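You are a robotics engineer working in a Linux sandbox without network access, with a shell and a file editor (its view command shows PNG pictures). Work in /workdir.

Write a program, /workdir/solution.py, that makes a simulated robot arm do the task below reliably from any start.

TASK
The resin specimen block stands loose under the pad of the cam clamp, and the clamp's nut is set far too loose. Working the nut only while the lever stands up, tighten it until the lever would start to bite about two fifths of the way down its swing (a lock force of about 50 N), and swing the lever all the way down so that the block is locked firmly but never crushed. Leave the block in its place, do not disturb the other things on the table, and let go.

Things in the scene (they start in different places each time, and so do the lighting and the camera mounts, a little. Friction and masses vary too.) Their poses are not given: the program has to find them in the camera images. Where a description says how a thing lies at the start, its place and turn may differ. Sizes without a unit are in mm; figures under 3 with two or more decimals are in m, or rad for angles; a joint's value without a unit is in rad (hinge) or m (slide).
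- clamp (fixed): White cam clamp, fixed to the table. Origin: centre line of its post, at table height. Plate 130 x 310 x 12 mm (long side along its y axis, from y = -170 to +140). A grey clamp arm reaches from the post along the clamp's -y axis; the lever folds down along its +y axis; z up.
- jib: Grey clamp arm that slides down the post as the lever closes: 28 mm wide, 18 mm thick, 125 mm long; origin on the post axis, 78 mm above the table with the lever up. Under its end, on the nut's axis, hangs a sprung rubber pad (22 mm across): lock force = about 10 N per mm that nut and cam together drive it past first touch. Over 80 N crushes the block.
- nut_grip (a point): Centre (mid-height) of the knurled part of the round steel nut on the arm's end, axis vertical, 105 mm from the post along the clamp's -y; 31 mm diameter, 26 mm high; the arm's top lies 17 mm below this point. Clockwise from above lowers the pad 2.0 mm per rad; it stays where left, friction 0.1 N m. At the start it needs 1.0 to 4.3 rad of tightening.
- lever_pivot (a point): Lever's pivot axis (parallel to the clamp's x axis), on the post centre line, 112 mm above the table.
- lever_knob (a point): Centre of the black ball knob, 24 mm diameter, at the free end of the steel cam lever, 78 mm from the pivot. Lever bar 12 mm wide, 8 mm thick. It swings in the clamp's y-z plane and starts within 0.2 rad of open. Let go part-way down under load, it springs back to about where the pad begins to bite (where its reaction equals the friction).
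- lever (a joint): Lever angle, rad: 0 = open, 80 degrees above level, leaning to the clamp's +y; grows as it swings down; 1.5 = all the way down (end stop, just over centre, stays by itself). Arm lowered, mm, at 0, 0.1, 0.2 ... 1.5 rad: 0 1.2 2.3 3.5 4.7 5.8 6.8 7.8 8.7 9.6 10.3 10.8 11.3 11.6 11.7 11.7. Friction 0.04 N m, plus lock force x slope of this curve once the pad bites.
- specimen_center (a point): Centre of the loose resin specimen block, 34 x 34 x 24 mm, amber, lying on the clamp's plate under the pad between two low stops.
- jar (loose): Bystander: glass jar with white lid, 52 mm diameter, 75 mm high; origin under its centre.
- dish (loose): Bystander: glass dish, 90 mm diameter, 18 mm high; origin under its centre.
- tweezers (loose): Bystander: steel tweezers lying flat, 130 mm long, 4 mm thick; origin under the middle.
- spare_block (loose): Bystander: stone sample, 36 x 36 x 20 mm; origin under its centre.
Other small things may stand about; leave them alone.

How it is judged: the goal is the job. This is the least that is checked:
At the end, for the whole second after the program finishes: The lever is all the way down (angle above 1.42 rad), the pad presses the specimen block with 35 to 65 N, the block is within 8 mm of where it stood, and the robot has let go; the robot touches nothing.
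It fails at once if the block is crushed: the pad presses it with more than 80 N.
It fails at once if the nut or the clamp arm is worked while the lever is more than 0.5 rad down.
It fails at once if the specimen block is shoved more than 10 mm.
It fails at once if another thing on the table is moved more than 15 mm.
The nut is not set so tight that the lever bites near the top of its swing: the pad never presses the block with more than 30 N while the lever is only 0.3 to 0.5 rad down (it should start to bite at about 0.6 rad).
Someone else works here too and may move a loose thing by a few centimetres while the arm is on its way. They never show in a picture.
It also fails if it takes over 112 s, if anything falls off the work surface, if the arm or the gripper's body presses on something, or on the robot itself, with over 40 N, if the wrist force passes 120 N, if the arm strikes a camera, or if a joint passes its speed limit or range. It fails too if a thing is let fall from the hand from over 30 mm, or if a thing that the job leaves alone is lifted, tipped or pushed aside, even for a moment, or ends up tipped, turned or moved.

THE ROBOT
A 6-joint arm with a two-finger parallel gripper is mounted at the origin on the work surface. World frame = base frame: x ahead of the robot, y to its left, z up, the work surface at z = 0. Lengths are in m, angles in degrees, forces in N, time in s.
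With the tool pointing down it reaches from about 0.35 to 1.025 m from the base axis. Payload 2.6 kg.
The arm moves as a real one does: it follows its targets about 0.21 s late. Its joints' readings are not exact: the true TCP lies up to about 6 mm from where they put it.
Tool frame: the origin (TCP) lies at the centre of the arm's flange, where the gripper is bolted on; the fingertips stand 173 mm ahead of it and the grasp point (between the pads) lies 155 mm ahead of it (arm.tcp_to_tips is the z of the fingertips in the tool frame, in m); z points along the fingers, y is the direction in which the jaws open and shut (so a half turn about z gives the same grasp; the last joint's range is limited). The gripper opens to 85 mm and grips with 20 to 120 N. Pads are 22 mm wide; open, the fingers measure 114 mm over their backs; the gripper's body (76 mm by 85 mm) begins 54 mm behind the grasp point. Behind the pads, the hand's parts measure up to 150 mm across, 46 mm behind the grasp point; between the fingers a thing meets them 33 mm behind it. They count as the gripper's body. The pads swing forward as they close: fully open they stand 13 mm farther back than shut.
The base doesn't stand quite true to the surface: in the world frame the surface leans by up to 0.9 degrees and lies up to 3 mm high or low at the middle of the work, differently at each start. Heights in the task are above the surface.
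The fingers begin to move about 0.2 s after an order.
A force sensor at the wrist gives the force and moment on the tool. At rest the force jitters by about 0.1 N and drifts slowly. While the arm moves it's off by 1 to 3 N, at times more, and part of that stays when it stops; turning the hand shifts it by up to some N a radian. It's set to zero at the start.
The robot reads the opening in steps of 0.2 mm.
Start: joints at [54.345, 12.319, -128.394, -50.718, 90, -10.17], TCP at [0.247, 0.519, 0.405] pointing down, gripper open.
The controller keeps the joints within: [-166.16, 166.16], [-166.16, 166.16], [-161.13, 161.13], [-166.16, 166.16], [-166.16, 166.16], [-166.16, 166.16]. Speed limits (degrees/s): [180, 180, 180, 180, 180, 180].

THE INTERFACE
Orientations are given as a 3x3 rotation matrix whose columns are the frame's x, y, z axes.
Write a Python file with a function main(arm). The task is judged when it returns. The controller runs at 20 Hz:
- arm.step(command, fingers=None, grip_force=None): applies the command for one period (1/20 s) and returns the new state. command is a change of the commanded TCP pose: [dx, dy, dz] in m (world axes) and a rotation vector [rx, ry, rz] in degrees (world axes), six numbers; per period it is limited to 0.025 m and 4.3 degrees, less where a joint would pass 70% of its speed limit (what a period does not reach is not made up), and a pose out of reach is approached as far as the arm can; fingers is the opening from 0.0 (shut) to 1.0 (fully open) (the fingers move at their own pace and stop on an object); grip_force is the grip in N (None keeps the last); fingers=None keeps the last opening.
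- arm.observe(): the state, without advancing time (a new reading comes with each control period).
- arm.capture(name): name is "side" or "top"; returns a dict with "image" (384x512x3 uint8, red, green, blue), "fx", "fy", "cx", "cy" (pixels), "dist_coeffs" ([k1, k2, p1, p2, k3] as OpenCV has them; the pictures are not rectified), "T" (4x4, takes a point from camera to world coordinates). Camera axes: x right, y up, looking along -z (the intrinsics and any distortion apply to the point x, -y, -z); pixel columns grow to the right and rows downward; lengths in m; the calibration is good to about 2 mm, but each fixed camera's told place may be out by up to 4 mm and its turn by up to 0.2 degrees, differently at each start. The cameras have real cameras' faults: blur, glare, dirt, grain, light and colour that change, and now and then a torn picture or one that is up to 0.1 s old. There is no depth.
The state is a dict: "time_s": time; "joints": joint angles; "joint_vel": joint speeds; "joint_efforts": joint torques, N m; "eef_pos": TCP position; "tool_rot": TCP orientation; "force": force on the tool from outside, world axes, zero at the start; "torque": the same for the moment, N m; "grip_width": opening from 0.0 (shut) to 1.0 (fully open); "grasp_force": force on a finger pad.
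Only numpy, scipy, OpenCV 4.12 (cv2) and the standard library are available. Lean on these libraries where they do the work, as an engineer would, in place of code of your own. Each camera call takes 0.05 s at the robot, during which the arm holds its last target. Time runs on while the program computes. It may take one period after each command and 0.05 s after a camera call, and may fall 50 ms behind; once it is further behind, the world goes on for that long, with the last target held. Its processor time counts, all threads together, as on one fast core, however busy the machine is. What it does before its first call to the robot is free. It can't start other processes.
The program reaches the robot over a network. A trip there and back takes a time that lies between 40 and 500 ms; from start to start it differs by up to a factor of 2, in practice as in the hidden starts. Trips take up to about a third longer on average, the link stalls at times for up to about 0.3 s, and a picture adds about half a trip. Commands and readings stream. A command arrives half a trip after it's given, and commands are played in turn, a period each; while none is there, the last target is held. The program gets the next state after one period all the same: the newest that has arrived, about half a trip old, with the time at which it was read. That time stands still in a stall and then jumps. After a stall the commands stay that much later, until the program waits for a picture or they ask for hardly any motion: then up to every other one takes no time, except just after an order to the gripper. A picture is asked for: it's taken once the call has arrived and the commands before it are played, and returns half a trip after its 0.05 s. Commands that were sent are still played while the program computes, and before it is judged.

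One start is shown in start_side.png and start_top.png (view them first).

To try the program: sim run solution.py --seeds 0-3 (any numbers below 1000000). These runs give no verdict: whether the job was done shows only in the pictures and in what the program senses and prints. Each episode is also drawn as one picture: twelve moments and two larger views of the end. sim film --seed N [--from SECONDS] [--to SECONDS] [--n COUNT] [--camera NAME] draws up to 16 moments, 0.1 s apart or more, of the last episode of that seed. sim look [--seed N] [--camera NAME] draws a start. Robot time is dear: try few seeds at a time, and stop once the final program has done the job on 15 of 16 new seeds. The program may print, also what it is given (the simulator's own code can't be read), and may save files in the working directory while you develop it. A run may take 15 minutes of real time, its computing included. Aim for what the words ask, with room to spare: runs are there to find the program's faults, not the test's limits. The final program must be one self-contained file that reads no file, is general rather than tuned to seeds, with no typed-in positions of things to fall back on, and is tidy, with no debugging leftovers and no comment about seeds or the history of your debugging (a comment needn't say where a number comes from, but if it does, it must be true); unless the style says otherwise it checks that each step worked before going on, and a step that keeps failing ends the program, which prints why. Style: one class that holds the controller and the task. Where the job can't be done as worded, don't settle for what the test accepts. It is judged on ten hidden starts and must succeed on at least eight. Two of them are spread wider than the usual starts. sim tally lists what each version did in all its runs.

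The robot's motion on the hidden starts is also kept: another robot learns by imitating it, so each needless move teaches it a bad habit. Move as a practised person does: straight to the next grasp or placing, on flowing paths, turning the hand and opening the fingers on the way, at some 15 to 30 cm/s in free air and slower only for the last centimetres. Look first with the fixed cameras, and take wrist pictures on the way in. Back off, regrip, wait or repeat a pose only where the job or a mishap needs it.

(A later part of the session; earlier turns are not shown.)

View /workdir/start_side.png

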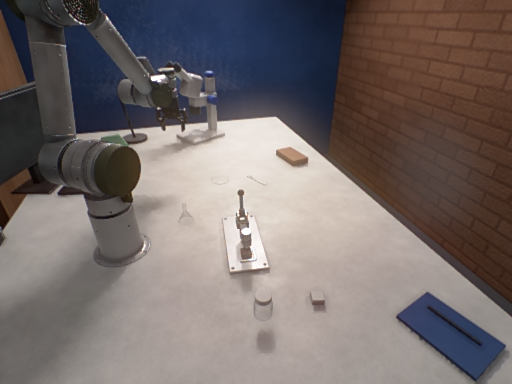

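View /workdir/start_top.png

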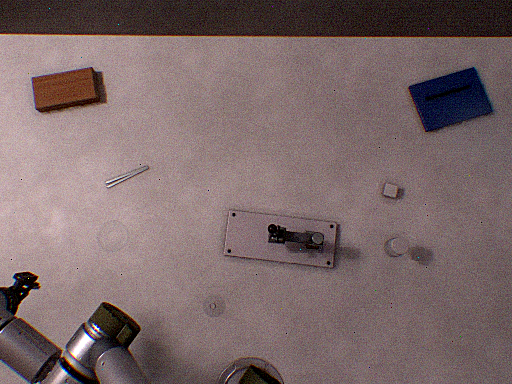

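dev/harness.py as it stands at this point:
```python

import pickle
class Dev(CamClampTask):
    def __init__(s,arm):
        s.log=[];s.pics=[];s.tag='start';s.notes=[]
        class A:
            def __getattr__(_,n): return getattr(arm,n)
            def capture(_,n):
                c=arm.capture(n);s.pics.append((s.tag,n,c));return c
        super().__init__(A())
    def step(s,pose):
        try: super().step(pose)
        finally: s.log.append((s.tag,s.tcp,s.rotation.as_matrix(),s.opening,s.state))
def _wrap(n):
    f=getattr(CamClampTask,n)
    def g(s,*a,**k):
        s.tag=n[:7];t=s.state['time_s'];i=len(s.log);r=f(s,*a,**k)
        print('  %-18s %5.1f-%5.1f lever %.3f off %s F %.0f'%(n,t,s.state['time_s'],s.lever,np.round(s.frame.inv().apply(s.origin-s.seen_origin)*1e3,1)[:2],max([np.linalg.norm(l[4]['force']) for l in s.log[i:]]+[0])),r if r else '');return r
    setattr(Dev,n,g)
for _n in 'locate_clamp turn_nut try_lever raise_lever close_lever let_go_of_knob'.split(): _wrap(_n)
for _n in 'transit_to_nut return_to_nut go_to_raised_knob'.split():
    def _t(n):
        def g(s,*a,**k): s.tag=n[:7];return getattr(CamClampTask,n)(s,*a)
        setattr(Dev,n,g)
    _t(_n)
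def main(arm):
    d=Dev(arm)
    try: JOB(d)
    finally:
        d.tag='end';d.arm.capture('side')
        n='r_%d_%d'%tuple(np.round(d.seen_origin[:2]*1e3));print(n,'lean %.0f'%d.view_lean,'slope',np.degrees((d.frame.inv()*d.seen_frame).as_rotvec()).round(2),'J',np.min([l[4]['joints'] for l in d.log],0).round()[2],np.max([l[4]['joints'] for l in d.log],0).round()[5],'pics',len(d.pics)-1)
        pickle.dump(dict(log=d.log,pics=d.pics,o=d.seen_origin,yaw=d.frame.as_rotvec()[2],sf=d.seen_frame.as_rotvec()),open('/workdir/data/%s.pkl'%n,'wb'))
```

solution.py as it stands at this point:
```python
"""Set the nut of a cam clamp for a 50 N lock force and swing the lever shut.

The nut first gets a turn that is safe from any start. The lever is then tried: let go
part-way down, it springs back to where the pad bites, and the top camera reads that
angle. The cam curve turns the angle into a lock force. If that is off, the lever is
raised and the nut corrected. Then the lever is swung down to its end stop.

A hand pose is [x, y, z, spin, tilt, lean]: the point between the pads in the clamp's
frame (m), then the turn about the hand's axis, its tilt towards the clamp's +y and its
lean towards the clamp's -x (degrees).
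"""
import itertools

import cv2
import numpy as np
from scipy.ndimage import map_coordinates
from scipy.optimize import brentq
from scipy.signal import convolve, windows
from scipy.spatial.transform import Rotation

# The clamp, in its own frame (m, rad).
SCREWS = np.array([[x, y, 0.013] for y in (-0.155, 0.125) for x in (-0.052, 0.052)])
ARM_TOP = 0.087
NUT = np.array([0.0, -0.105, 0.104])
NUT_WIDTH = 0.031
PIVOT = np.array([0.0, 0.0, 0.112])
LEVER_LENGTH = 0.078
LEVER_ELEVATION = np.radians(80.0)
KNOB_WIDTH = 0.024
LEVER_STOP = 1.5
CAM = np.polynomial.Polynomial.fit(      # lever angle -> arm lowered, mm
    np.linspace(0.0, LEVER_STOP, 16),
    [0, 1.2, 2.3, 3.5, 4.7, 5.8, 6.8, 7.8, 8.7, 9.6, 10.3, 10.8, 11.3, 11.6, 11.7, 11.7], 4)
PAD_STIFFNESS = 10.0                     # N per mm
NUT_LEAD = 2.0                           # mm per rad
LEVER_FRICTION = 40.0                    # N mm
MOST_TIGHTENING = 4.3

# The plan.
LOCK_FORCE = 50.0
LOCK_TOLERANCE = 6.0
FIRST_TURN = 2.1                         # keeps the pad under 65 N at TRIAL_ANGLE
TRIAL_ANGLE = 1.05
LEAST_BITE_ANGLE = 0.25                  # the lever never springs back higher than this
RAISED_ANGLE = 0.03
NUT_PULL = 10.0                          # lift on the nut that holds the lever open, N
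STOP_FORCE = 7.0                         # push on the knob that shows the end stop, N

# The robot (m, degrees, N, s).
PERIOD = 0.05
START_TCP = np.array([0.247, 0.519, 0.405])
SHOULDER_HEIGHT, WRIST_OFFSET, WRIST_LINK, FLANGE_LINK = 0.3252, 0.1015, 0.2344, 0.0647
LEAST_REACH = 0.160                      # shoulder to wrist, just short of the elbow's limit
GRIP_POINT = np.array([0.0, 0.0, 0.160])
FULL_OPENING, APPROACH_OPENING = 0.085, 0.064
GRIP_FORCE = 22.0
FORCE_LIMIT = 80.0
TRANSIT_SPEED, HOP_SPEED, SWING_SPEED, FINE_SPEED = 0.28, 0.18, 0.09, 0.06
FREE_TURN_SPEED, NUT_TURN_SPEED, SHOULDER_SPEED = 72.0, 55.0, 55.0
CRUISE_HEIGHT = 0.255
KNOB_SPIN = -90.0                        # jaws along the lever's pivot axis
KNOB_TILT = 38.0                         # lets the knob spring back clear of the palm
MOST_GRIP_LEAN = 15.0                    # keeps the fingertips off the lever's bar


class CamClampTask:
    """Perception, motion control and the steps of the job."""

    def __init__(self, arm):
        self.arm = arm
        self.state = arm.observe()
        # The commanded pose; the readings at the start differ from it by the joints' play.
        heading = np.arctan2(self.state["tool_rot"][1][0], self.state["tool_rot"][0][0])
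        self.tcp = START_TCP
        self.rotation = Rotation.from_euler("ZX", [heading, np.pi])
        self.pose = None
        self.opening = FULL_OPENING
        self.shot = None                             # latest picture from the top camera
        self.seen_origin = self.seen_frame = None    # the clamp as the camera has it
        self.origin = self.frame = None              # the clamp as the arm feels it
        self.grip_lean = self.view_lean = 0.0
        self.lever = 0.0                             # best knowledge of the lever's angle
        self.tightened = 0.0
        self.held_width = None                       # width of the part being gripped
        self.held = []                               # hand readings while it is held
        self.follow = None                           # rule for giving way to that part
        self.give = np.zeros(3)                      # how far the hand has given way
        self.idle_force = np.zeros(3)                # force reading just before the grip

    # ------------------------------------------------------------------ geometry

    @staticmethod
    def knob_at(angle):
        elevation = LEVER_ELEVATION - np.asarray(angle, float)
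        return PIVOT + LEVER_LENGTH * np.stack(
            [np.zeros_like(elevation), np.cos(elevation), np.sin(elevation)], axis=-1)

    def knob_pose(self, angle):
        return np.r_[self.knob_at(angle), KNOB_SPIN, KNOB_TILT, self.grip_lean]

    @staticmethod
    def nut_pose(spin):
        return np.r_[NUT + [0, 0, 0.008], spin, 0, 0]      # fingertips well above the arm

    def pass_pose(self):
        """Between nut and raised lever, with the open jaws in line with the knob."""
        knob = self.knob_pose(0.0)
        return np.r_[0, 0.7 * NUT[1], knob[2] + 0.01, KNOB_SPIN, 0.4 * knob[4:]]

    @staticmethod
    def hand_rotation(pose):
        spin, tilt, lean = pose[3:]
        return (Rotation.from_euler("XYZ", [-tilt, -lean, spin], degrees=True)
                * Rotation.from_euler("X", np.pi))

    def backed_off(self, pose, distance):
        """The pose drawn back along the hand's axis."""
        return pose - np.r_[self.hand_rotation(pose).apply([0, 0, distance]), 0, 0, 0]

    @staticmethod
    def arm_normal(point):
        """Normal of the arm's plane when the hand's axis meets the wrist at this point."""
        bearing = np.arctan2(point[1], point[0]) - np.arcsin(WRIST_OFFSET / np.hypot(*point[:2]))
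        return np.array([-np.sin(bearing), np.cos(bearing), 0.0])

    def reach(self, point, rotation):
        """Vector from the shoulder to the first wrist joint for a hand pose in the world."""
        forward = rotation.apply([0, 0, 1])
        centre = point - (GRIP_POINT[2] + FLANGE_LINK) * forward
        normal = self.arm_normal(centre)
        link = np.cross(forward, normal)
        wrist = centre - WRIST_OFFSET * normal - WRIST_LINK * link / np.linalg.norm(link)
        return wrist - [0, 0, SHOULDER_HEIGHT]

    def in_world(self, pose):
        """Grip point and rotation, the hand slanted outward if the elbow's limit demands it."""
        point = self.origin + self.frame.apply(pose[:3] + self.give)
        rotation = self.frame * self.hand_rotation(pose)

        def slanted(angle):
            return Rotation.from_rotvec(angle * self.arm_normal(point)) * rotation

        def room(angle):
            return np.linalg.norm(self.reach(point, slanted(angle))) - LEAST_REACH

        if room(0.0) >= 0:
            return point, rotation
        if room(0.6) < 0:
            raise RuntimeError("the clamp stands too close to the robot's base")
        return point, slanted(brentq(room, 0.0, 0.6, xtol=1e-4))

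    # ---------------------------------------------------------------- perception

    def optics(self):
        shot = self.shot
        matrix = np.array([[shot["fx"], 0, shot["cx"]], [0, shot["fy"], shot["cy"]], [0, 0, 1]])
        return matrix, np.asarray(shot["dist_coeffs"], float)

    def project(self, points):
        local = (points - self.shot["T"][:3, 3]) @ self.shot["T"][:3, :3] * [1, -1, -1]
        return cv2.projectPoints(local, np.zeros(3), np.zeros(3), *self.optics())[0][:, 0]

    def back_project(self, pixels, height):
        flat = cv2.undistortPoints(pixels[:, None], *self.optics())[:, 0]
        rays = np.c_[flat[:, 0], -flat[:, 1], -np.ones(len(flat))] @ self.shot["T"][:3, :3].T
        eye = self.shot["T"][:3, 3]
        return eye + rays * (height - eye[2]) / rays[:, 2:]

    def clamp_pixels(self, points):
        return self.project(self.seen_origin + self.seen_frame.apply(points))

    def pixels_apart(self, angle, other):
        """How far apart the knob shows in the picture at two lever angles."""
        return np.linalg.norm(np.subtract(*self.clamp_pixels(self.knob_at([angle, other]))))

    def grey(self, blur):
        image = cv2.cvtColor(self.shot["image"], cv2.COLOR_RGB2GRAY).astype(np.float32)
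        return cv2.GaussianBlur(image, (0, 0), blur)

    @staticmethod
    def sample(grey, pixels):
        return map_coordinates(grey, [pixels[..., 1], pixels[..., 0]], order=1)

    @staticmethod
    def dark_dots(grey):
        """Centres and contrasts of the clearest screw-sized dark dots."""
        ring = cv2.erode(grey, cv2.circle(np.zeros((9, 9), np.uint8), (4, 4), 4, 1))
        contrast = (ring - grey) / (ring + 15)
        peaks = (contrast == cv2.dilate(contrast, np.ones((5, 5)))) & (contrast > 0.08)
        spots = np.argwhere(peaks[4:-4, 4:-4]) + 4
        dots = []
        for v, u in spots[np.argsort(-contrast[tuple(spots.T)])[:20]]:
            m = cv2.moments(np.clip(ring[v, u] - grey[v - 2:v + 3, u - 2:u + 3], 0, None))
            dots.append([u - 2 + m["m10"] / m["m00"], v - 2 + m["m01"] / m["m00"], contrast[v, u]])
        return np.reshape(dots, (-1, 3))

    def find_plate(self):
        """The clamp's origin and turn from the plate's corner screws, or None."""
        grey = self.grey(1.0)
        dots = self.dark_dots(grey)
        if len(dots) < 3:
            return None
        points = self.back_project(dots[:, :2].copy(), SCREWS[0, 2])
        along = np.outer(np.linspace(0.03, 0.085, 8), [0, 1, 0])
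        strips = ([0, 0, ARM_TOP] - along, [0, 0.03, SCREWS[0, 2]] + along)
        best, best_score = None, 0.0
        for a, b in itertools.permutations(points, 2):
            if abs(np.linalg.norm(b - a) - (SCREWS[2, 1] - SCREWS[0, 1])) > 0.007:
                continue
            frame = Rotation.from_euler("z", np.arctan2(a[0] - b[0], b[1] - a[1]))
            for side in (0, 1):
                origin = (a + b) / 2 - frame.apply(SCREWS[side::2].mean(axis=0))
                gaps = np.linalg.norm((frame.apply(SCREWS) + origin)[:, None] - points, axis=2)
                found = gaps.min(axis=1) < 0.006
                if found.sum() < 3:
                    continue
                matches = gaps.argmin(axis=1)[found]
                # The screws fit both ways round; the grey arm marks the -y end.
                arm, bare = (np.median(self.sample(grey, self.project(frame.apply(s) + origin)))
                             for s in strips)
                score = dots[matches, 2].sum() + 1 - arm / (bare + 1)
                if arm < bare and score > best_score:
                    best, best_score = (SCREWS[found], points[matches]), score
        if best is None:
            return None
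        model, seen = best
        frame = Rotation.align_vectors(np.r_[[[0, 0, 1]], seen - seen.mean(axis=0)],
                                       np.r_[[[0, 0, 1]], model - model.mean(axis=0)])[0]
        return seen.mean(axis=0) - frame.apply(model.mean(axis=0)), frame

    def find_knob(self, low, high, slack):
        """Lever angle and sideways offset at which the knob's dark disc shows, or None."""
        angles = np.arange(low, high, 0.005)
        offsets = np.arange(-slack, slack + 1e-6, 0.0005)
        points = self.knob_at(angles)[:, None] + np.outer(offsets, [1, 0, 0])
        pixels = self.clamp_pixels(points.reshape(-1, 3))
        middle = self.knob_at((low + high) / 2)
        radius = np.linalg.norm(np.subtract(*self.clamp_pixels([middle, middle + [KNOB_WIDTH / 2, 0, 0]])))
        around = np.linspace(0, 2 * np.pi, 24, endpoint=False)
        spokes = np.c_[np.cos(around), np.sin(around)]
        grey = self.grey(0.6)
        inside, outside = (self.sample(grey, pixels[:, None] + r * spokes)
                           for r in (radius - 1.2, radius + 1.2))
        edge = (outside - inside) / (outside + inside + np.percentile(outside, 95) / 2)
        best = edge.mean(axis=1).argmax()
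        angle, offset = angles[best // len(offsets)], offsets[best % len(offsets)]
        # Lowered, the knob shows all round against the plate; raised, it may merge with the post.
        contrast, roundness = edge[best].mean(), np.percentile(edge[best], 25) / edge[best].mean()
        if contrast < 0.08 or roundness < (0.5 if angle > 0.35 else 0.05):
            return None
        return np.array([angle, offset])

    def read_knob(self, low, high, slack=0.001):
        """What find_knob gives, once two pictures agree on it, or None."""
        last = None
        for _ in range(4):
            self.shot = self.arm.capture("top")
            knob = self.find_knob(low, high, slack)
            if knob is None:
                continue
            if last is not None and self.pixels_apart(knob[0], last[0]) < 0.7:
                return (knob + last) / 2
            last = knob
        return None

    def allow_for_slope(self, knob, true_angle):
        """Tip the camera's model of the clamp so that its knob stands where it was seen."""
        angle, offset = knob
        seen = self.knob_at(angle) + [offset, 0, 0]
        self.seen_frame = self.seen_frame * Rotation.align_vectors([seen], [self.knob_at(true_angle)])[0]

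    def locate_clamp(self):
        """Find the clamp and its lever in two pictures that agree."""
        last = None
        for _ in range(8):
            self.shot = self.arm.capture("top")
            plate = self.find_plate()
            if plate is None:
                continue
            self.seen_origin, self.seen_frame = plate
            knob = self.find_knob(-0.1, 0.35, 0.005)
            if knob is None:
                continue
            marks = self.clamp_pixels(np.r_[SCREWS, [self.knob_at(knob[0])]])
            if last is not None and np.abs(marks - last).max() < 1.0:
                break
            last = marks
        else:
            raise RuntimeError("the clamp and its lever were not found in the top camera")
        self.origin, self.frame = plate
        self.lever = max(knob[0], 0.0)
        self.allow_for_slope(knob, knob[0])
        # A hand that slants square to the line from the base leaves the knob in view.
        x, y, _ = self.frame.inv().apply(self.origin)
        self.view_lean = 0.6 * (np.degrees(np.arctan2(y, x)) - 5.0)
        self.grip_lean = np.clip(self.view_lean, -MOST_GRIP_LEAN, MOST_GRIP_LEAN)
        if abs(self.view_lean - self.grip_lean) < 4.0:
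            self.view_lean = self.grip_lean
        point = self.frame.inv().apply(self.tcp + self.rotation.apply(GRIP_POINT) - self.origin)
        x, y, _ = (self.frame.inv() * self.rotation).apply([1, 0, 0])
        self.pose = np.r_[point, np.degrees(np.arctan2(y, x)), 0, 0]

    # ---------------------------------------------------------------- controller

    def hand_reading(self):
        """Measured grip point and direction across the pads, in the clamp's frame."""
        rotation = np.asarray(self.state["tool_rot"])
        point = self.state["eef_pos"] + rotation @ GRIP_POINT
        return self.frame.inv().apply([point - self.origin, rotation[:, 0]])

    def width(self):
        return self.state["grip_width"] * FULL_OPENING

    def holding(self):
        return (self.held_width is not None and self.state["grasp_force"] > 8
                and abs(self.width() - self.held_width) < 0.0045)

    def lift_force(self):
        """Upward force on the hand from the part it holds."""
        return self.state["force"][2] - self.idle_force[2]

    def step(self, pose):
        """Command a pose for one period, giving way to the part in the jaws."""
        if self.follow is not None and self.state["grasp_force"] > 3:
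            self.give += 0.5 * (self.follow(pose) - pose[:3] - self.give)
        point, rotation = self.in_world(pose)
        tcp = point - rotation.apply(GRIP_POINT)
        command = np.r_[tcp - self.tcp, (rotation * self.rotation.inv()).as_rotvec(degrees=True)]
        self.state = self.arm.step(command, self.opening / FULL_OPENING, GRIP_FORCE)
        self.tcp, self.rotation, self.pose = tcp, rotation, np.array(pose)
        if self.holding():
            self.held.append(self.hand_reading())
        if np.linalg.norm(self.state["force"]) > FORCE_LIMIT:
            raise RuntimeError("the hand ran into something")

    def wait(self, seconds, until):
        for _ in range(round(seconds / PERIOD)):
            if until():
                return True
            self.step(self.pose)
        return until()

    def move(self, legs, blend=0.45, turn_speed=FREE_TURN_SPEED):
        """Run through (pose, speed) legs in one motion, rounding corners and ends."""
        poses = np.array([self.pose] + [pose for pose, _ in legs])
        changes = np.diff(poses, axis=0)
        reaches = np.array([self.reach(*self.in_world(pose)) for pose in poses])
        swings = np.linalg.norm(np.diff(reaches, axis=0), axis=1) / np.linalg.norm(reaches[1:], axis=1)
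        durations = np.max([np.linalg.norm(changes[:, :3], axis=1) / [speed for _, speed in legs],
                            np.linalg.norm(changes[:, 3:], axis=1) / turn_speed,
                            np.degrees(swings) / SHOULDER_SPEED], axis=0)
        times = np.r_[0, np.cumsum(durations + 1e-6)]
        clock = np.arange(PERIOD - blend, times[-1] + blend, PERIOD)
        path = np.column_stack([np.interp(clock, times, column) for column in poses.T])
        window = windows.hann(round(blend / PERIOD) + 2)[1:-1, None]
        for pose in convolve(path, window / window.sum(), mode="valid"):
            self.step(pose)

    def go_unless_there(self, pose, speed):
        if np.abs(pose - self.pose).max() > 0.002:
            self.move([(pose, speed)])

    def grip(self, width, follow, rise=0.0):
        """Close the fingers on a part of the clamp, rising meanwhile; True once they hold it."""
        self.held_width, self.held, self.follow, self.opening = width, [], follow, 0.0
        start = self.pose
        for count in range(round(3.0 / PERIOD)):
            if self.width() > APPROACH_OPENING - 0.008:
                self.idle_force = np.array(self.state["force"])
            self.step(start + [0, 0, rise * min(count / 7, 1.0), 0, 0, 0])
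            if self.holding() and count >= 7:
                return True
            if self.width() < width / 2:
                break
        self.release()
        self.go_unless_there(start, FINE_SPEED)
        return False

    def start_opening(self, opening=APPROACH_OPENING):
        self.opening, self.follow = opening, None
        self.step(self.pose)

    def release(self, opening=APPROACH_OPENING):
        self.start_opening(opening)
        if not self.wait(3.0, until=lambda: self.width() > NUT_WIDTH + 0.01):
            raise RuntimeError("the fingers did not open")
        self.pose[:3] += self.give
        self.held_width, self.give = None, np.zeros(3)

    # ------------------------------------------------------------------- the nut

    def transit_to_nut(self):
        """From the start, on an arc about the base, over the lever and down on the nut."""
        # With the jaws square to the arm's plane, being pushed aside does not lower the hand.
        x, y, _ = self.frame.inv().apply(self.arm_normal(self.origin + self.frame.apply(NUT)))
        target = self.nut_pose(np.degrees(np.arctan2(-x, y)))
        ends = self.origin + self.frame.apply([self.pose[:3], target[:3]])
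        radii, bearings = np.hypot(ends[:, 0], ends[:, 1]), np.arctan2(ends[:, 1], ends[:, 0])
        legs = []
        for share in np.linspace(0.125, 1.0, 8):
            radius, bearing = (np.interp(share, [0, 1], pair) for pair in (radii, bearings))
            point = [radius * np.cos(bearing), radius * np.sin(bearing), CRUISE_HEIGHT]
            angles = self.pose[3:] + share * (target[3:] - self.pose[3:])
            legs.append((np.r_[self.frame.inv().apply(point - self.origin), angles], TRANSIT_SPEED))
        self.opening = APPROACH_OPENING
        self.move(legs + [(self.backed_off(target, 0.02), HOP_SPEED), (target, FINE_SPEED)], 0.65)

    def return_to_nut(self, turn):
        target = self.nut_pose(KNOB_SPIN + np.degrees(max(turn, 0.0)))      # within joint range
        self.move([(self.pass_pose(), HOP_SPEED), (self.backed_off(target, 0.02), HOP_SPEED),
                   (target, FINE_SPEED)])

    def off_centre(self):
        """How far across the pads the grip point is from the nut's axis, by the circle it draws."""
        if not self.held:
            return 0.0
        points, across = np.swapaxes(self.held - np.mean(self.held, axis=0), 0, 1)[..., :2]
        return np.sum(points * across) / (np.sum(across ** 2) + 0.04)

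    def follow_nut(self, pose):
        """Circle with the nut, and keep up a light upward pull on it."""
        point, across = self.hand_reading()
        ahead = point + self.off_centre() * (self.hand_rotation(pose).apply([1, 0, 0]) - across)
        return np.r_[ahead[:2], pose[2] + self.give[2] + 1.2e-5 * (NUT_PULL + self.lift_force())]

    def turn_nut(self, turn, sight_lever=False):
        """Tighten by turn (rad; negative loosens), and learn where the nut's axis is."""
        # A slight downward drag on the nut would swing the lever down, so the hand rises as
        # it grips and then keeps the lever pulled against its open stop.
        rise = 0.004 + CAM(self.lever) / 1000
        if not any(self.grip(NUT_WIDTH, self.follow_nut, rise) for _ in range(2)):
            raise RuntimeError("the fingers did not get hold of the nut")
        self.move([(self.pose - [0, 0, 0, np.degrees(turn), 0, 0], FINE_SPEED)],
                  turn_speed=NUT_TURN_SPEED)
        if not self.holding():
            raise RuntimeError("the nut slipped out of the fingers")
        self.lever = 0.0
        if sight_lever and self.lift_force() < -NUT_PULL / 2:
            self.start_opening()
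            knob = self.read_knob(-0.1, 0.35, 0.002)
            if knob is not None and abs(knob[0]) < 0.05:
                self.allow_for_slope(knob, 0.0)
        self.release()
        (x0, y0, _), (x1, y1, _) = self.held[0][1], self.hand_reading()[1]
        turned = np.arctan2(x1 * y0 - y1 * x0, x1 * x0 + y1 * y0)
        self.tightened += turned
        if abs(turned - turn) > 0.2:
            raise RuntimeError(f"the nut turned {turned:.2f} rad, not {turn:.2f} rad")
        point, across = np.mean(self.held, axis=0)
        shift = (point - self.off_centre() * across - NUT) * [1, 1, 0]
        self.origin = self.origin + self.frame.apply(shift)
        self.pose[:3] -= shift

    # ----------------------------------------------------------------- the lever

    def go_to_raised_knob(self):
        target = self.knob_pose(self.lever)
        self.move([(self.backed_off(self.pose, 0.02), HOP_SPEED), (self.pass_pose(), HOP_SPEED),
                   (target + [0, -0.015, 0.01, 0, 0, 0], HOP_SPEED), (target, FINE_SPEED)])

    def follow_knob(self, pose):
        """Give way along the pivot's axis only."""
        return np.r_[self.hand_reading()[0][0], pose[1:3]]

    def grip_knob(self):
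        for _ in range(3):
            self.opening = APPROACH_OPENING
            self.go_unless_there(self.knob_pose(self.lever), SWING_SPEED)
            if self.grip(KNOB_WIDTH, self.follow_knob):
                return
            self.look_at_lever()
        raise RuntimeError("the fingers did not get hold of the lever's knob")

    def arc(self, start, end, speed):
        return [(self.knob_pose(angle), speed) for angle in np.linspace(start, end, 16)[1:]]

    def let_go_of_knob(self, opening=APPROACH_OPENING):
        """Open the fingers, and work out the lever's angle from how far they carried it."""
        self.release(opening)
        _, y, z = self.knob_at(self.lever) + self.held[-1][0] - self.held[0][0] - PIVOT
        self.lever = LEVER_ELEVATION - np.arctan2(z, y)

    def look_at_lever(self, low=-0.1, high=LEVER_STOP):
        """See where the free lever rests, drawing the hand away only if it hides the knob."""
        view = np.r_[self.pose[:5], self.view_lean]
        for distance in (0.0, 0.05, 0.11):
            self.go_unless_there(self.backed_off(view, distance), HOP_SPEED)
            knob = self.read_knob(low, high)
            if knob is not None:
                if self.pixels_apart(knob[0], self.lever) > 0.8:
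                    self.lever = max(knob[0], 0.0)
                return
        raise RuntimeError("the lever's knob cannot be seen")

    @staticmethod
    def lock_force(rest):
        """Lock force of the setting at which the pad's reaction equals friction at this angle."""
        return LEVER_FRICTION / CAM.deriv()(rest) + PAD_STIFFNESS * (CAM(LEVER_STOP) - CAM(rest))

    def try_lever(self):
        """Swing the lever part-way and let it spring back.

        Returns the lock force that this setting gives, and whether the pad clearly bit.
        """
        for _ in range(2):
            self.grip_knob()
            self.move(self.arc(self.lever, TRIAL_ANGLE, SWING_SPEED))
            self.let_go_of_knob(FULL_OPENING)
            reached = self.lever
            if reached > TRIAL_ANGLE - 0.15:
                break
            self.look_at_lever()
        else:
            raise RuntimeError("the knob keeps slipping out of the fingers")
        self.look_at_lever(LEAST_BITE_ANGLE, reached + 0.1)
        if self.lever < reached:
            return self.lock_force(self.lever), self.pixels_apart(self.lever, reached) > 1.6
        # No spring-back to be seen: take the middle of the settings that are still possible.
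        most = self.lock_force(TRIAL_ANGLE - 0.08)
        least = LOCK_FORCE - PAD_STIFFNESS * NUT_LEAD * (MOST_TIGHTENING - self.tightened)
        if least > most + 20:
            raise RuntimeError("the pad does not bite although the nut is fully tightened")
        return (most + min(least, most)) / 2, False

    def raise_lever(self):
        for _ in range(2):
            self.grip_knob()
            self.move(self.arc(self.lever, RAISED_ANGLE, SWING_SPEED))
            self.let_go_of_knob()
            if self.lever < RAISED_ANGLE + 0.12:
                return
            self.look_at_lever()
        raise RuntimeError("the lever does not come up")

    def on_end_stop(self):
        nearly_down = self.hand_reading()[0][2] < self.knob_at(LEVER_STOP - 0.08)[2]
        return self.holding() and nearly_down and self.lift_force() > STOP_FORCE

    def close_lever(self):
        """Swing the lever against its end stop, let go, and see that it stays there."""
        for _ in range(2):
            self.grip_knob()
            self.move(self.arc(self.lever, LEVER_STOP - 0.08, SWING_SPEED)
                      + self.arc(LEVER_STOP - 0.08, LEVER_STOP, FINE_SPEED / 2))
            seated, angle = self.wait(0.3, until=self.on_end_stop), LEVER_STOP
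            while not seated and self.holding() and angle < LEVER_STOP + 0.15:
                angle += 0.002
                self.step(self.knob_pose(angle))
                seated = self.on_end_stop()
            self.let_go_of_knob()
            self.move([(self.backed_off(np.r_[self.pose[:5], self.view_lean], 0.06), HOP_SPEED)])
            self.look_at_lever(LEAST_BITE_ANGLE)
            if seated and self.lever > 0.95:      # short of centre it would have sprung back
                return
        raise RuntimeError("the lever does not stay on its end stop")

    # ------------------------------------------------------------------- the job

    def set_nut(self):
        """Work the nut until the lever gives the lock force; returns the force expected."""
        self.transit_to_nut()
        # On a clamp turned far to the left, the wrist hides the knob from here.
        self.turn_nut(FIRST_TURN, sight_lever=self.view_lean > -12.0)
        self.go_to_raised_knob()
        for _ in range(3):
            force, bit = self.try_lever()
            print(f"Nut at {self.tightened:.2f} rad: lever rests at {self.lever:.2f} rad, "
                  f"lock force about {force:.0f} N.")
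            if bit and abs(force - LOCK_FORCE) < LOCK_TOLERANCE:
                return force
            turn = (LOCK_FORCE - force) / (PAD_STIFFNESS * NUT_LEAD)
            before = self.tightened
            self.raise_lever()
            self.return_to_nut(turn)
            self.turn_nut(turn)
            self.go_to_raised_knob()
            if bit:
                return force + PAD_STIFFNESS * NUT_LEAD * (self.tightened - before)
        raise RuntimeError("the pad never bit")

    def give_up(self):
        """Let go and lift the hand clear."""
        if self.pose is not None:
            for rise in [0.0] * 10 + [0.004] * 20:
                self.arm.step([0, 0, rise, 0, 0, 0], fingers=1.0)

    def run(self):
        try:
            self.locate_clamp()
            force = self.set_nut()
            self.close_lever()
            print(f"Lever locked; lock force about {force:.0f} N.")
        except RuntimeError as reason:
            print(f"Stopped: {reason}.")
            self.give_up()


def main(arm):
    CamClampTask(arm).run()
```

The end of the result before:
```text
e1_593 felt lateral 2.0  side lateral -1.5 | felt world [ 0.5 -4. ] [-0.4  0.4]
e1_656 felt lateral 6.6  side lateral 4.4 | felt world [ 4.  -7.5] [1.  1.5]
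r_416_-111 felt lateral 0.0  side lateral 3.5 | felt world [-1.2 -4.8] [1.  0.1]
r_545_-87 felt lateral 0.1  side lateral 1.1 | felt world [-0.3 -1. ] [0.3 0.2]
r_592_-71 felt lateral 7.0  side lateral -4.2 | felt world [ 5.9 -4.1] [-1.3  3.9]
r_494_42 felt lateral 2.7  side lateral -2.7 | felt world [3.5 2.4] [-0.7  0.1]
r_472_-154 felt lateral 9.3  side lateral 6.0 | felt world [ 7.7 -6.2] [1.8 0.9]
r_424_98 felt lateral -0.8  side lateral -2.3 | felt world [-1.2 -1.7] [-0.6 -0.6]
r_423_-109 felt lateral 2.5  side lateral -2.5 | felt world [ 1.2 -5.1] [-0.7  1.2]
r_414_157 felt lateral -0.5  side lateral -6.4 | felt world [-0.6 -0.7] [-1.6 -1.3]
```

```bash
cd /workdir; python3 - <<'E'
s=open('solution.py').read()
def rep(a,b):
    global s
    assert s.count(a)==1,a
    s=s.replace(a,b)
def block(a,b,new):
    global s
    i=s.index(a);j=s.index(b,i);s=s[:i]+new+s[j:]
rep("72.0, 55.0, 55.0","72.0, 55.0, 45.0")
rep("NUT_PULL = 10.0 ","MOST_OFF_CENTRE = 0.005                  # farther across the pads, the nut may work loose\nNUT_PULL = 10.0 ")
rep("turn_speed=FREE_TURN_SPEED):","turn_speed=FREE_TURN_SPEED, until=lambda: False):")
rep("""mode="valid"):
            self.step(pose)
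""","""mode="valid"):
            self.step(pose)
            if until():
                return
""")
block("    def turn_nut","    # ----------------------------------------------------------------- the lever",'''    def sight_open_lever(self):
        """With the lever on its open stop, the knob's picture gives the table's slope."""
        knob = self.read_knob(-0.1, 0.35, 0.002)
        if knob is not None and abs(knob[0]) < 0.05:
            self.allow_for_slope(knob, 0.0)

    def let_go_of_nut(self):
        """Open the fingers; note how far the nut turned, and where its axis is."""
        self.release()
        (x0, y0, _), (x1, y1, _) = self.held[0][1], self.hand_reading()[1]
        self.tightened += np.arctan2(x1 * y0 - y1 * x0, x1 * x0 + y1 * y0)
        point, across = np.mean(self.held, axis=0)
        shift = (point - self.off_centre() * across - NUT) * [1, 1, 0]
        self.origin = self.origin + self.frame.apply(shift)
        self.pose[:3] -= shift

    def turn_nut(self, turn, sight_lever=False):
        """Tighten by turn (rad; negative loosens). Returns False if the nut slipped on the way."""
        goal, end_spin = self.tightened + turn, self.pose[3] - np.degrees(turn)
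        firm = True

        def needs_regrip():
            far_to_go = abs(end_spin - self.pose[3]) > 45
            return not self.holding() or (far_to_go and abs(self.off_centre()) > MOST_OFF_CENTRE)

        for _ in range(4):
            # A slight downward drag on the nut would swing the lever down, so the hand rises
            # as it grips and then keeps the lever pulled against its open stop.
            if not self.grip(NUT_WIDTH, self.follow_nut, rise=0.004 + CAM(self.lever) / 1000):
                continue
            self.move([(np.r_[self.pose[:3], end_spin, 0, 0], FINE_SPEED)],
                      turn_speed=NUT_TURN_SPEED, until=needs_regrip)
            firm = firm and self.holding()
            self.lever = 0.0
            if sight_lever and abs(end_spin - self.pose[3]) < 1 and self.lift_force() < -NUT_PULL / 2:
                self.start_opening()
                self.sight_open_lever()
            self.let_go_of_nut()
            if abs(goal - self.tightened) < 0.15:
                return firm
            self.move([(self.nut_pose(self.pose[3]), FINE_SPEED)], blend=0.25)
        raise RuntimeError("the fingers cannot keep hold of the nut")

''')
rep("""            self.turn_nut(turn)
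            self.go_to_raised_knob()
            if bit:
""","""            firm = self.turn_nut(turn)
            self.go_to_raised_knob()
            if bit and firm:
""")
rep('raise RuntimeError("the pad never bit")','raise RuntimeError("the lock force could not be set")')
open('solution.py','w').write(s)
E
sed -i "s/close_lever let_go_of_knob'/close_lever let_go_of_nut'/" dev/harness.py
cat solution.py dev/harness.py dev/job_run.py > dev/run.py; sim run dev/run.py --seeds 152,11,1,5 2>&1 | grep -v "drawn"
```

```text
seed 152: ran (44.6 s)
  peaks (forces smoothed over 0.04 s; joint_speed as a share of its limit): {'wrist_N': 37.22, 'joint_speed': 0.43}
  printed:
      locate_clamp         0.0-  0.0 lever 0.120 off [0. 0.] F 0 
      let_go_of_nut        6.7-  7.1 lever 0.000 off [ 6.8 -4.1] F 28 
      let_go_of_nut       10.3- 10.8 lever 0.000 off [ 8.2 -4.9] F 7 
      turn_nut             5.3- 10.8 lever 0.000 off [ 8.2 -4.9] F 34 True
      try_lever           13.1- 15.6 lever 1.047 off [ 8.2 -4.9] F 20 (np.float64(13.94879004716), False)
    Nut at 2.09 rad: lever rests at 1.05 rad, lock force about 14 N.
      raise_lever         15.6- 18.6 lever 0.057 off [ 8.2 -4.9] F 22 
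      let_go_of_nut       24.4- 24.8 lever 0.000 off [ 8.4 -5.1] F 18 
      turn_nut            21.4- 24.8 lever 0.000 off [ 8.4 -5.1] F 21 True
      try_lever           26.5- 29.1 lever 0.555 off [ 8.4 -5.1] F 22 (np.float64(57.04669345960508), np.True_)
    Nut at 3.88 rad: lever rests at 0.56 rad, lock force about 57 N.
      raise_lever         29.1- 32.5 lever 0.047 off [ 8.4 -5.1] F 18 
      let_go_of_nut       35.6- 36.1 lever 0.000 off [ 8.4 -5.2] F 21 
      turn_nut            34.2- 36.1 lever 0.000 off [ 8.4 -5.2] F 22 True
      close_lever         37.8- 42.6 lever 1.525 off [ 8.4 -5.2] F 31 
    Lever locked; lock force about 50 N.
    r_472_-154 lean -9 slope [ 0.18  0.45 -0.06] J -141.0 121.0 pics 10
seed 11: ran (33.86 s)
  peaks (forces smoothed over 0.04 s; joint_speed as a share of its limit): {'wrist_N': 36.74, 'joint_speed': 0.43}
  printed:
      locate_clamp         0.0-  0.0 lever 0.120 off [0. 0.] F 0 
      let_go_of_nut        6.8-  7.3 lever 0.000 off [5.9 1.5] F 36 
      let_go_of_nut       10.4- 11.1 lever 0.000 off [6.9 1.8] F 4 
      turn_nut             5.1- 11.1 lever 0.000 off [6.9 1.8] F 36 True
      try_lever           12.8- 16.1 lever 0.500 off [6.9 1.8] F 13 (np.float64(62.84492783546063), np.True_)
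    Nut at 2.09 rad: lever rests at 0.50 rad, lock force about 63 N.
      raise_lever         16.1- 20.0 lever 0.045 off [6.9 1.8] F 10 
      let_go_of_nut       23.6- 24.2 lever 0.000 off [7.  1.8] F 13 
      turn_nut            21.8- 24.2 lever 0.000 off [7.  1.8] F 18 True
      close_lever         26.1- 31.4 lever 1.521 off [7.  1.8] F 18 
    Lever locked; lock force about 50 N.
    r_592_-71 lean 22 slope [-0.06 -0.45  0.05] J -140.0 142.0 pics 8
seed 1: ran (32.27 s)
  peaks (forces smoothed over 0.04 s; joint_speed as a share of its limit): {'wrist_N': 32.8, 'joint_speed': 0.43}
  printed:
      locate_clamp         0.0-  0.0 lever 0.000 off [0. 0.] F 0 
      let_go_of_nut        6.5-  7.0 lever 0.000 off [ 4.7 -8.1] F 28 
      let_go_of_nut        9.9- 10.6 lever 0.000 off [ 5.8 -8.5] F 10 
      turn_nut             4.7- 10.6 lever 0.000 off [ 5.8 -8.5] F 28 True
      try_lever           12.4- 15.1 lever 0.785 off [ 5.8 -8.5] F 20 (np.float64(35.364427027633226), np.True_)
    Nut at 2.08 rad: lever rests at 0.79 rad, lock force about 35 N.
      raise_lever         15.1- 18.8 lever 0.043 off [ 5.8 -8.5] F 17 
      let_go_of_nut       22.7- 23.2 lever 0.000 off [ 5.9 -8.6] F 12 
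      turn_nut            20.8- 23.2 lever 0.000 off [ 5.9 -8.6] F 12 True
      close_lever         24.8- 30.0 lever 1.526 off [ 5.9 -8.6] F 30 
    Lever locked; lock force about 50 N.
    r_656_99 lean 1 slope [ 0.06  0.75 -0.05] J -129.0 120.0 pics 8
seed 5: ran (44.64 s)
  peaks (forces smoothed over 0.04 s; joint_speed as a share of its limit): {'wrist_N': 38.09, 'joint_speed': 0.43}
  printed:
      locate_clamp         0.0-  0.0 lever 0.165 off [0. 0.] F 0 
      let_go_of_nut        8.1-  8.9 lever 0.000 off [ 3.1 -2.7] F 6 
      turn_nut             4.7-  8.9 lever 0.000 off [ 3.1 -2.7] F 39 True
      try_lever           10.5- 13.2 lever 1.056 off [ 3.1 -2.7] F 14 (np.float64(14.040900176931938), False)
    Nut at 2.10 rad: lever rests at 1.06 rad, lock force about 14 N.
      raise_lever         13.2- 16.7 lever 0.036 off [ 3.1 -2.7] F 5 
      let_go_of_nut       22.4- 22.9 lever 0.000 off [ 3.6 -2.9] F 20 
      turn_nut            19.4- 22.9 lever 0.000 off [ 3.6 -2.9] F 22 True
      try_lever           24.6- 27.3 lever 0.735 off [ 3.6 -2.9] F 11 (np.float64(39.66150868407549), np.True_)
    Nut at 3.89 rad: lever rests at 0.74 rad, lock force about 40 N.
      raise_lever         27.3- 31.1 lever 0.037 off [ 3.6 -2.9] F 9 
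      let_go_of_nut       34.6- 35.2 lever 0.000 off [ 3.6 -2.7] F 20 
      turn_nut            32.9- 35.2 lever 0.000 off [ 3.6 -2.7] F 20 True
      close_lever         36.9- 42.2 lever 1.518 off [ 3.6 -2.7] F 19 
    Lever locked; lock force about 50 N.
    r_581_44 lean 15 slope [ 0.59  0.3  -0.03] J -139.0 130.0 pics 10
4 run
```

```bash
cd /workdir; ls -t pics | head -4; sim film --seed 1 --from 3.5 --to 30 --n 16
```

```text
film_34_152.png
film_34_11.png
film_34_5.png
film_34_1.png
picture: /workdir/pics/part_1_1.png
```

View /workdir/pics/part_1_1.png

View /workdir/pics/film_34_152.png

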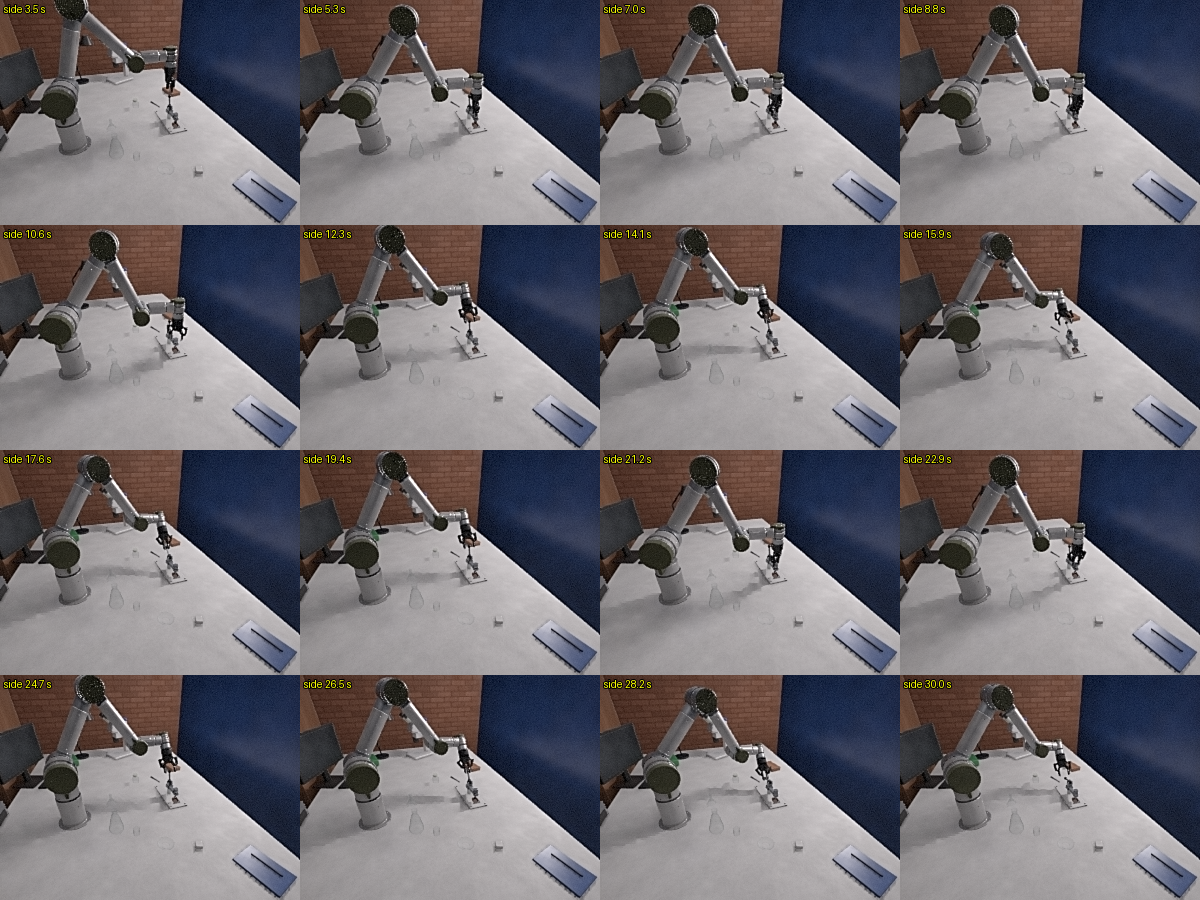

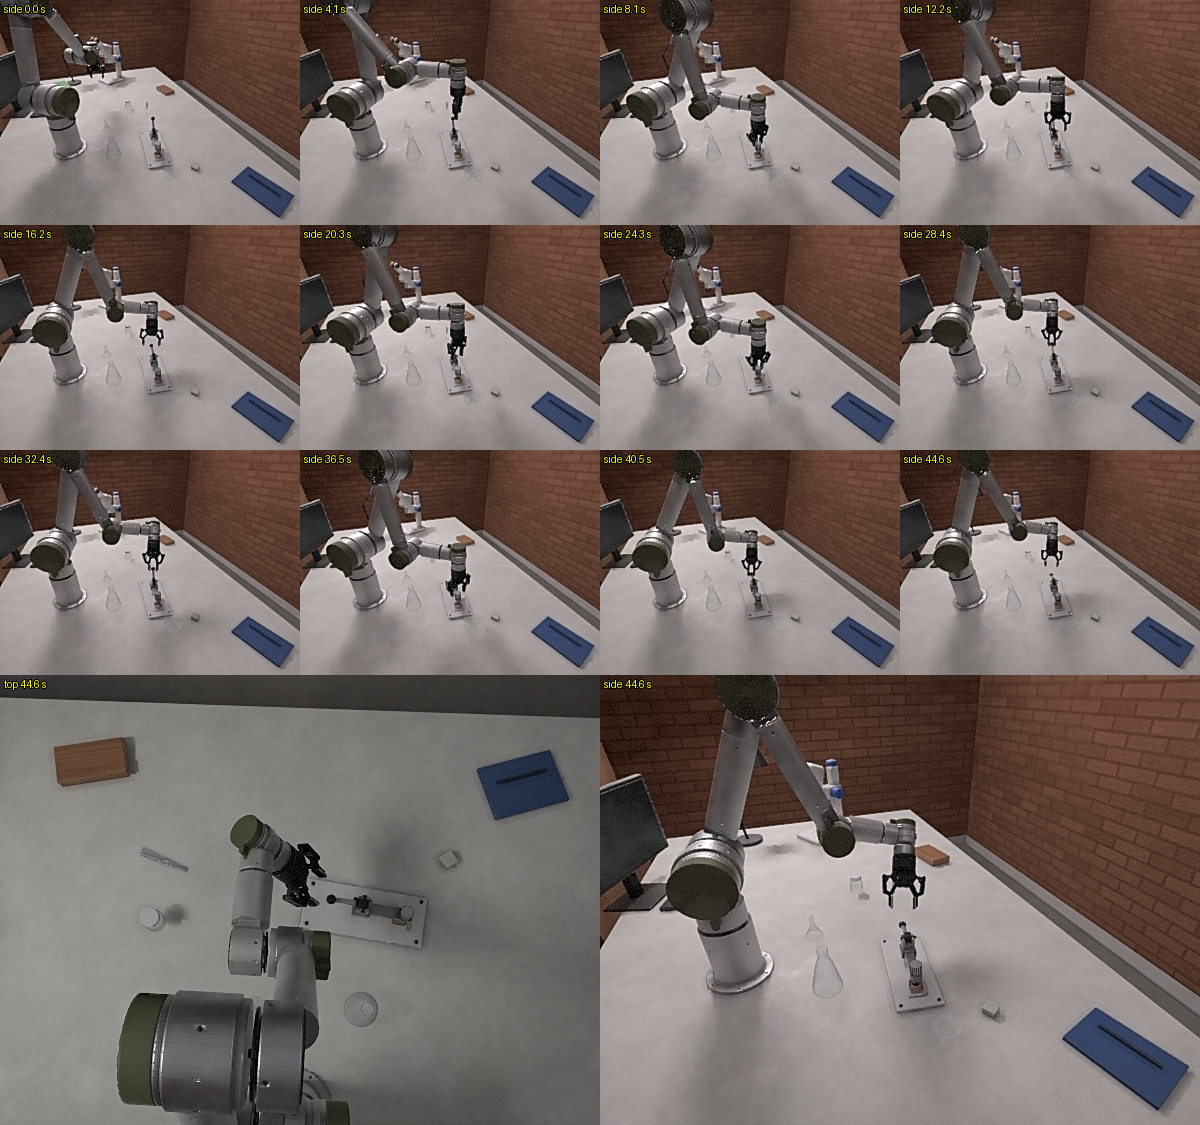

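```bash
cd /workdir; python3 - <<'E'
s=open('solution.py').read()
def rep(a,b):
    global s
    assert s.count(a)==1,a
    s=s.replace(a,b)
rep("LOCK_TOLERANCE = 6.0","LOCK_TOLERANCE = 7.0")
rep("SHOULDER_HEIGHT, WRIST","HAND_EYE = np.array([0.0015, -0.003, 0])  # mean of arm reading minus top camera, same place\nSHOULDER_HEIGHT, WRIST")
rep("        self.origin, self.frame = plate\n","        self.origin, self.frame = self.seen_origin + HAND_EYE, self.seen_frame\n")
rep("""            self.move(self.arc(self.lever, LEVER_STOP - 0.08, SWING_SPEED)
                      + self.arc(LEVER_STOP - 0.08, LEVER_STOP, FINE_SPEED / 2))
            seated, angle = self.wait(0.3, until=self.on_end_stop), LEVER_STOP
""","""            angle = LEVER_STOP + 0.01
            self.move(self.arc(self.lever, angle - 0.08, SWING_SPEED)
                      + self.arc(angle - 0.08, angle, FINE_SPEED / 2))
            seated = self.wait(0.3, until=self.on_end_stop)
""")
open('solution.py','w').write(s)
E
cat > dev/job_chk.py <<'E'
def JOB(d):
    d.run();d.arm.capture('side')
    d.lever=1.5;d.grip_knob();d.move(d.arc(1.5,1.0,.09));d.let_go_of_knob(.085);d.look_at_lever(.25,1.1);print('AS LOCKED',d.lever,d.lock_force(d.lever))
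E
cat solution.py dev/harness.py dev/job_chk.py > dev/chk.py; sim run dev/chk.py --seeds 200-203 2>&1 | grep -v "drawn"
```

```text
seed 200: ran (48.16 s)
  peaks (forces smoothed over 0.04 s; joint_speed as a share of its limit): {'wrist_N': 27.63, 'joint_speed': 0.45}
  printed:
      locate_clamp         0.0-  0.0 lever 0.080 off [ 1.9 -2.8] F 0 
      let_go_of_nut        8.0-  8.5 lever 0.000 off [1.4 1.2] F 13 
      turn_nut             4.7-  8.5 lever 0.000 off [1.4 1.2] F 25 True
      try_lever           10.5- 13.1 lever 1.041 off [1.4 1.2] F 15 (np.float64(14.038629588674329), False)
    Nut at 2.10 rad: lever rests at 1.04 rad, lock force about 14 N.
      raise_lever         13.1- 16.4 lever 0.040 off [1.4 1.2] F 9 
      let_go_of_nut       22.2- 22.7 lever 0.000 off [1.4 1.6] F 15 
      turn_nut            19.2- 22.7 lever 0.000 off [1.4 1.6] F 28 True
      try_lever           24.4- 27.2 lever 0.745 off [1.4 1.6] F 15 (np.float64(38.78112966000707), np.True_)
    Nut at 3.89 rad: lever rests at 0.75 rad, lock force about 39 N.
      raise_lever         27.2- 31.0 lever 0.038 off [1.4 1.6] F 10 
      let_go_of_nut       34.5- 35.0 lever 0.000 off [1.1 1.7] F 28 
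      turn_nut            32.8- 35.0 lever 0.000 off [1.1 1.7] F 28 True
      close_lever         36.7- 41.7 lever 1.525 off [1.1 1.7] F 26 
    Lever locked; lock force about 50 N.
    AS LOCKED 0.6400000000000003 48.5000296254296
    r_477_18 lean 3 slope [-0.   -0.6   0.06] J -149.0 121.0 pics 11
seed 201: ran (33.15 s)
  peaks (forces smoothed over 0.04 s; joint_speed as a share of its limit): {'wrist_N': 23.67, 'joint_speed': 0.44}
  printed:
      locate_clamp         0.0-  0.0 lever 0.155 off [ 2.2 -2.5] F 0 
      let_go_of_nut        7.8-  8.6 lever 0.000 off [ 2.8 -6.2] F 4 
      turn_nut             4.5-  8.6 lever 0.000 off [ 2.8 -6.2] F 20 True
      try_lever           10.5- 13.0 lever 0.520 off [ 2.8 -6.2] F 20 (np.float64(60.714509614213256), np.True_)
    Nut at 2.10 rad: lever rests at 0.52 rad, lock force about 61 N.
      raise_lever         13.0- 16.6 lever 0.038 off [ 2.8 -6.2] F 9 
      let_go_of_nut       20.1- 20.6 lever 0.000 off [ 2.9 -6.4] F 22 
      turn_nut            18.4- 20.6 lever 0.000 off [ 2.9 -6.4] F 23 True
      close_lever         22.4- 27.1 lever 1.520 off [ 2.9 -6.4] F 25 
    Lever locked; lock force about 50 N.
    AS LOCKED 0.6300000000000003 49.47659065330076
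    r_484_36 lean 8 slope [ 0.53 -0.15  0.03] J -150.0 126.0 pics 11
seed 202: ran (40.83 s)
  peaks (forces smoothed over 0.04 s; joint_speed as a share of its limit): {'wrist_N': 17.87, 'joint_speed': 0.43}
  printed:
      locate_clamp         0.0-  0.0 lever 0.175 off [ 2.  -2.7] F 0 
      let_go_of_nut        8.8-  9.4 lever 0.000 off [-0.8 -4.4] F 4 
      turn_nut             5.4-  9.4 lever 0.000 off [-0.8 -4.4] F 16 True
      try_lever           11.4- 14.1 lever 1.048 off [-0.8 -4.4] F 11 (np.float64(14.03834172328698), False)
    Nut at 2.10 rad: lever rests at 1.05 rad, lock force about 14 N.
      raise_lever         14.1- 17.5 lever 0.100 off [-0.8 -4.4] F 16 
      let_go_of_nut       23.2- 23.7 lever 0.000 off [-0.8 -4.5] F 16 
      turn_nut            20.2- 23.7 lever 0.000 off [-0.8 -4.5] F 18 True
      try_lever           25.4- 28.0 lever 0.615 off [-0.8 -4.5] F 11 (np.float64(50.9565581478933), np.True_)
    Nut at 3.89 rad: lever rests at 0.62 rad, lock force about 51 N.
      close_lever         28.0- 34.3 lever 1.516 off [-0.8 -4.5] F 16 
    Lever locked; lock force about 51 N.
    AS LOCKED 0.6250000000000003 49.9679186658533
    r_635_-90 lean -2 slope [ 0.06 -0.    0.  ] J -129.0 120.0 pics 13
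seed 203: ran (27.42 s)
  peaks (forces smoothed over 0.04 s; joint_speed as a share of its limit): {'wrist_N': 21.55, 'joint_speed': 0.33}
  printed:
      locate_clamp         0.0-  0.0 lever 0.190 off [ 0.7 -3.3] F 0 
      let_go_of_nut        8.3-  9.2 lever 0.000 off [-1.  -8.7] F 5 
      turn_nut             4.9-  9.2 lever 0.000 off [-1.  -8.7] F 23 True
      try_lever           11.3- 14.1 lever 0.645 off [-1.  -8.7] F 12 (np.float64(48.01484147819239), np.True_)
    Nut at 2.09 rad: lever rests at 0.65 rad, lock force about 48 N.
      close_lever         14.1- 20.3 lever 1.520 off [-1.  -8.7] F 20 
    Lever locked; lock force about 48 N.
    AS LOCKED 0.6450000000000004 48.01484147819239
    r_565_47 lean -9 slope [-0.47 -0.15  0.02] J -130.0 120.0 pics 11
4 run
```

```bash
cd /workdir; python3 - <<'E'
s=open('solution.py').read()
def rep(a,b):
    global s
    assert s.count(a)==1,a
    s=s.replace(a,b)
rep("""        radius = np.linalg.norm(np.subtract(*self.clamp_pixels([middle, middle + [KNOB_WIDTH / 2, 0, 0]])))
""","""        centre, rim = self.clamp_pixels([middle, middle + [KNOB_WIDTH / 2, 0, 0]])
        radius = np.linalg.norm(rim - centre)
""")
rep("""        self.seen_frame = self.seen_frame * Rotation.align_vectors([seen], [self.knob_at(true_angle)])[0]
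""","""        slope = Rotation.align_vectors([seen], [self.knob_at(true_angle)])[0]
        self.seen_frame = self.seen_frame * slope
""")
rep("""            if sight_lever and abs(end_spin - self.pose[3]) < 1 and self.lift_force() < -NUT_PULL / 2:
""","""            finished = abs(end_spin - self.pose[3]) < 1
            if sight_lever and finished and self.lift_force() < -NUT_PULL / 2:
""")
rep("""        contrast, roundness = edge[best].mean(), np.percentile(edge[best], 25) / edge[best].mean()
        if contrast < 0.08 or roundness < (0.5 if angle > 0.35 else 0.05):
""","""        contrast, roundness = edge[best].mean(), 0.5 if angle > 0.35 else 0.05
        if contrast < 0.08 or np.percentile(edge[best], 25) < roundness * contrast:
""")
rep("""        return np.r_[ahead[:2], pose[2] + self.give[2] + 1.2e-5 * (NUT_PULL + self.lift_force())]
""","""        rise = PULL_GAIN * (NUT_PULL + self.lift_force())
        return np.r_[ahead[:2], pose[2] + self.give[2] + rise]
""")
rep("STOP_FORCE = 7.0 ","PULL_GAIN = 1.2e-5                       # m per N\nSTOP_FORCE = 7.0 ")
open('solution.py','w').write(s)
E
awk 'length>102' solution.py; python3 -m py_compile solution.py && sim run solution.py --seeds 1000-1007 | grep -v drawn
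```

```text
        swings = np.linalg.norm(np.diff(reaches, axis=0), axis=1) / np.linalg.norm(reaches[1:], axis=1)
seed 1000: ran (30.53 s)
  peaks (forces smoothed over 0.04 s; joint_speed as a share of its limit): {'wrist_N': 28.05, 'joint_speed': 0.46}
  printed:
    Nut at 2.10 rad: lever rests at 0.76 rad, lock force about 37 N.
    Lever locked; lock force about 50 N.
seed 1001: ran (42.52 s)
  peaks (forces smoothed over 0.04 s; joint_speed as a share of its limit): {'wrist_N': 27.65, 'joint_speed': 0.43}
  printed:
    Nut at 2.10 rad: lever rests at 1.00 rad, lock force about 20 N.
    Nut at 3.57 rad: lever rests at 0.72 rad, lock force about 41 N.
    Lever locked; lock force about 50 N.
seed 1002: ran (22.38 s)
  peaks (forces smoothed over 0.04 s; joint_speed as a share of its limit): {'wrist_N': 26.98, 'joint_speed': 0.33}
  printed:
    Nut at 2.10 rad: lever rests at 0.59 rad, lock force about 54 N.
    Lever locked; lock force about 54 N.
seed 1003: ran (30.36 s)
  peaks (forces smoothed over 0.04 s; joint_speed as a share of its limit): {'wrist_N': 23.36, 'joint_speed': 0.46}
  printed:
    Nut at 2.09 rad: lever rests at 0.47 rad, lock force about 66 N.
    Lever locked; lock force about 50 N.
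seed 1004: ran (33.98 s)
  peaks (forces smoothed over 0.04 s; joint_speed as a share of its limit): {'wrist_N': 30.02, 'joint_speed': 0.43}
  printed:
    Nut at 2.10 rad: lever rests at 1.00 rad, lock force about 21 N.
    Nut at 3.56 rad: lever rests at 0.63 rad, lock force about 49 N.
    Lever locked; lock force about 49 N.
seed 1005: ran (20.39 s)
  peaks (forces smoothed over 0.04 s; joint_speed as a share of its limit): {'wrist_N': 41.16, 'joint_speed': 0.31}
  printed:
    Nut at 2.10 rad: lever rests at 0.63 rad, lock force about 50 N.
    Lever locked; lock force about 50 N.
seed 1006: ran (21.23 s)
  peaks (forces smoothed over 0.04 s; joint_speed as a share of its limit): {'wrist_N': 16.75, 'joint_speed': 0.31}
  printed:
    Nut at 2.10 rad: lever rests at 0.67 rad, lock force about 46 N.
    Lever locked; lock force about 46 N.
seed 1007: ran (42.73 s)
  peaks (forces smoothed over 0.04 s; joint_speed as a share of its limit): {'wrist_N': 29.43, 'joint_speed': 0.44}
  printed:
    Nut at 2.10 rad: lever rests at 1.05 rad, lock force about 14 N.
    Nut at 3.89 rad: lever rests at 0.52 rad, lock force about 61 N.
    Lever locked; lock force about 50 N.
8 run
```

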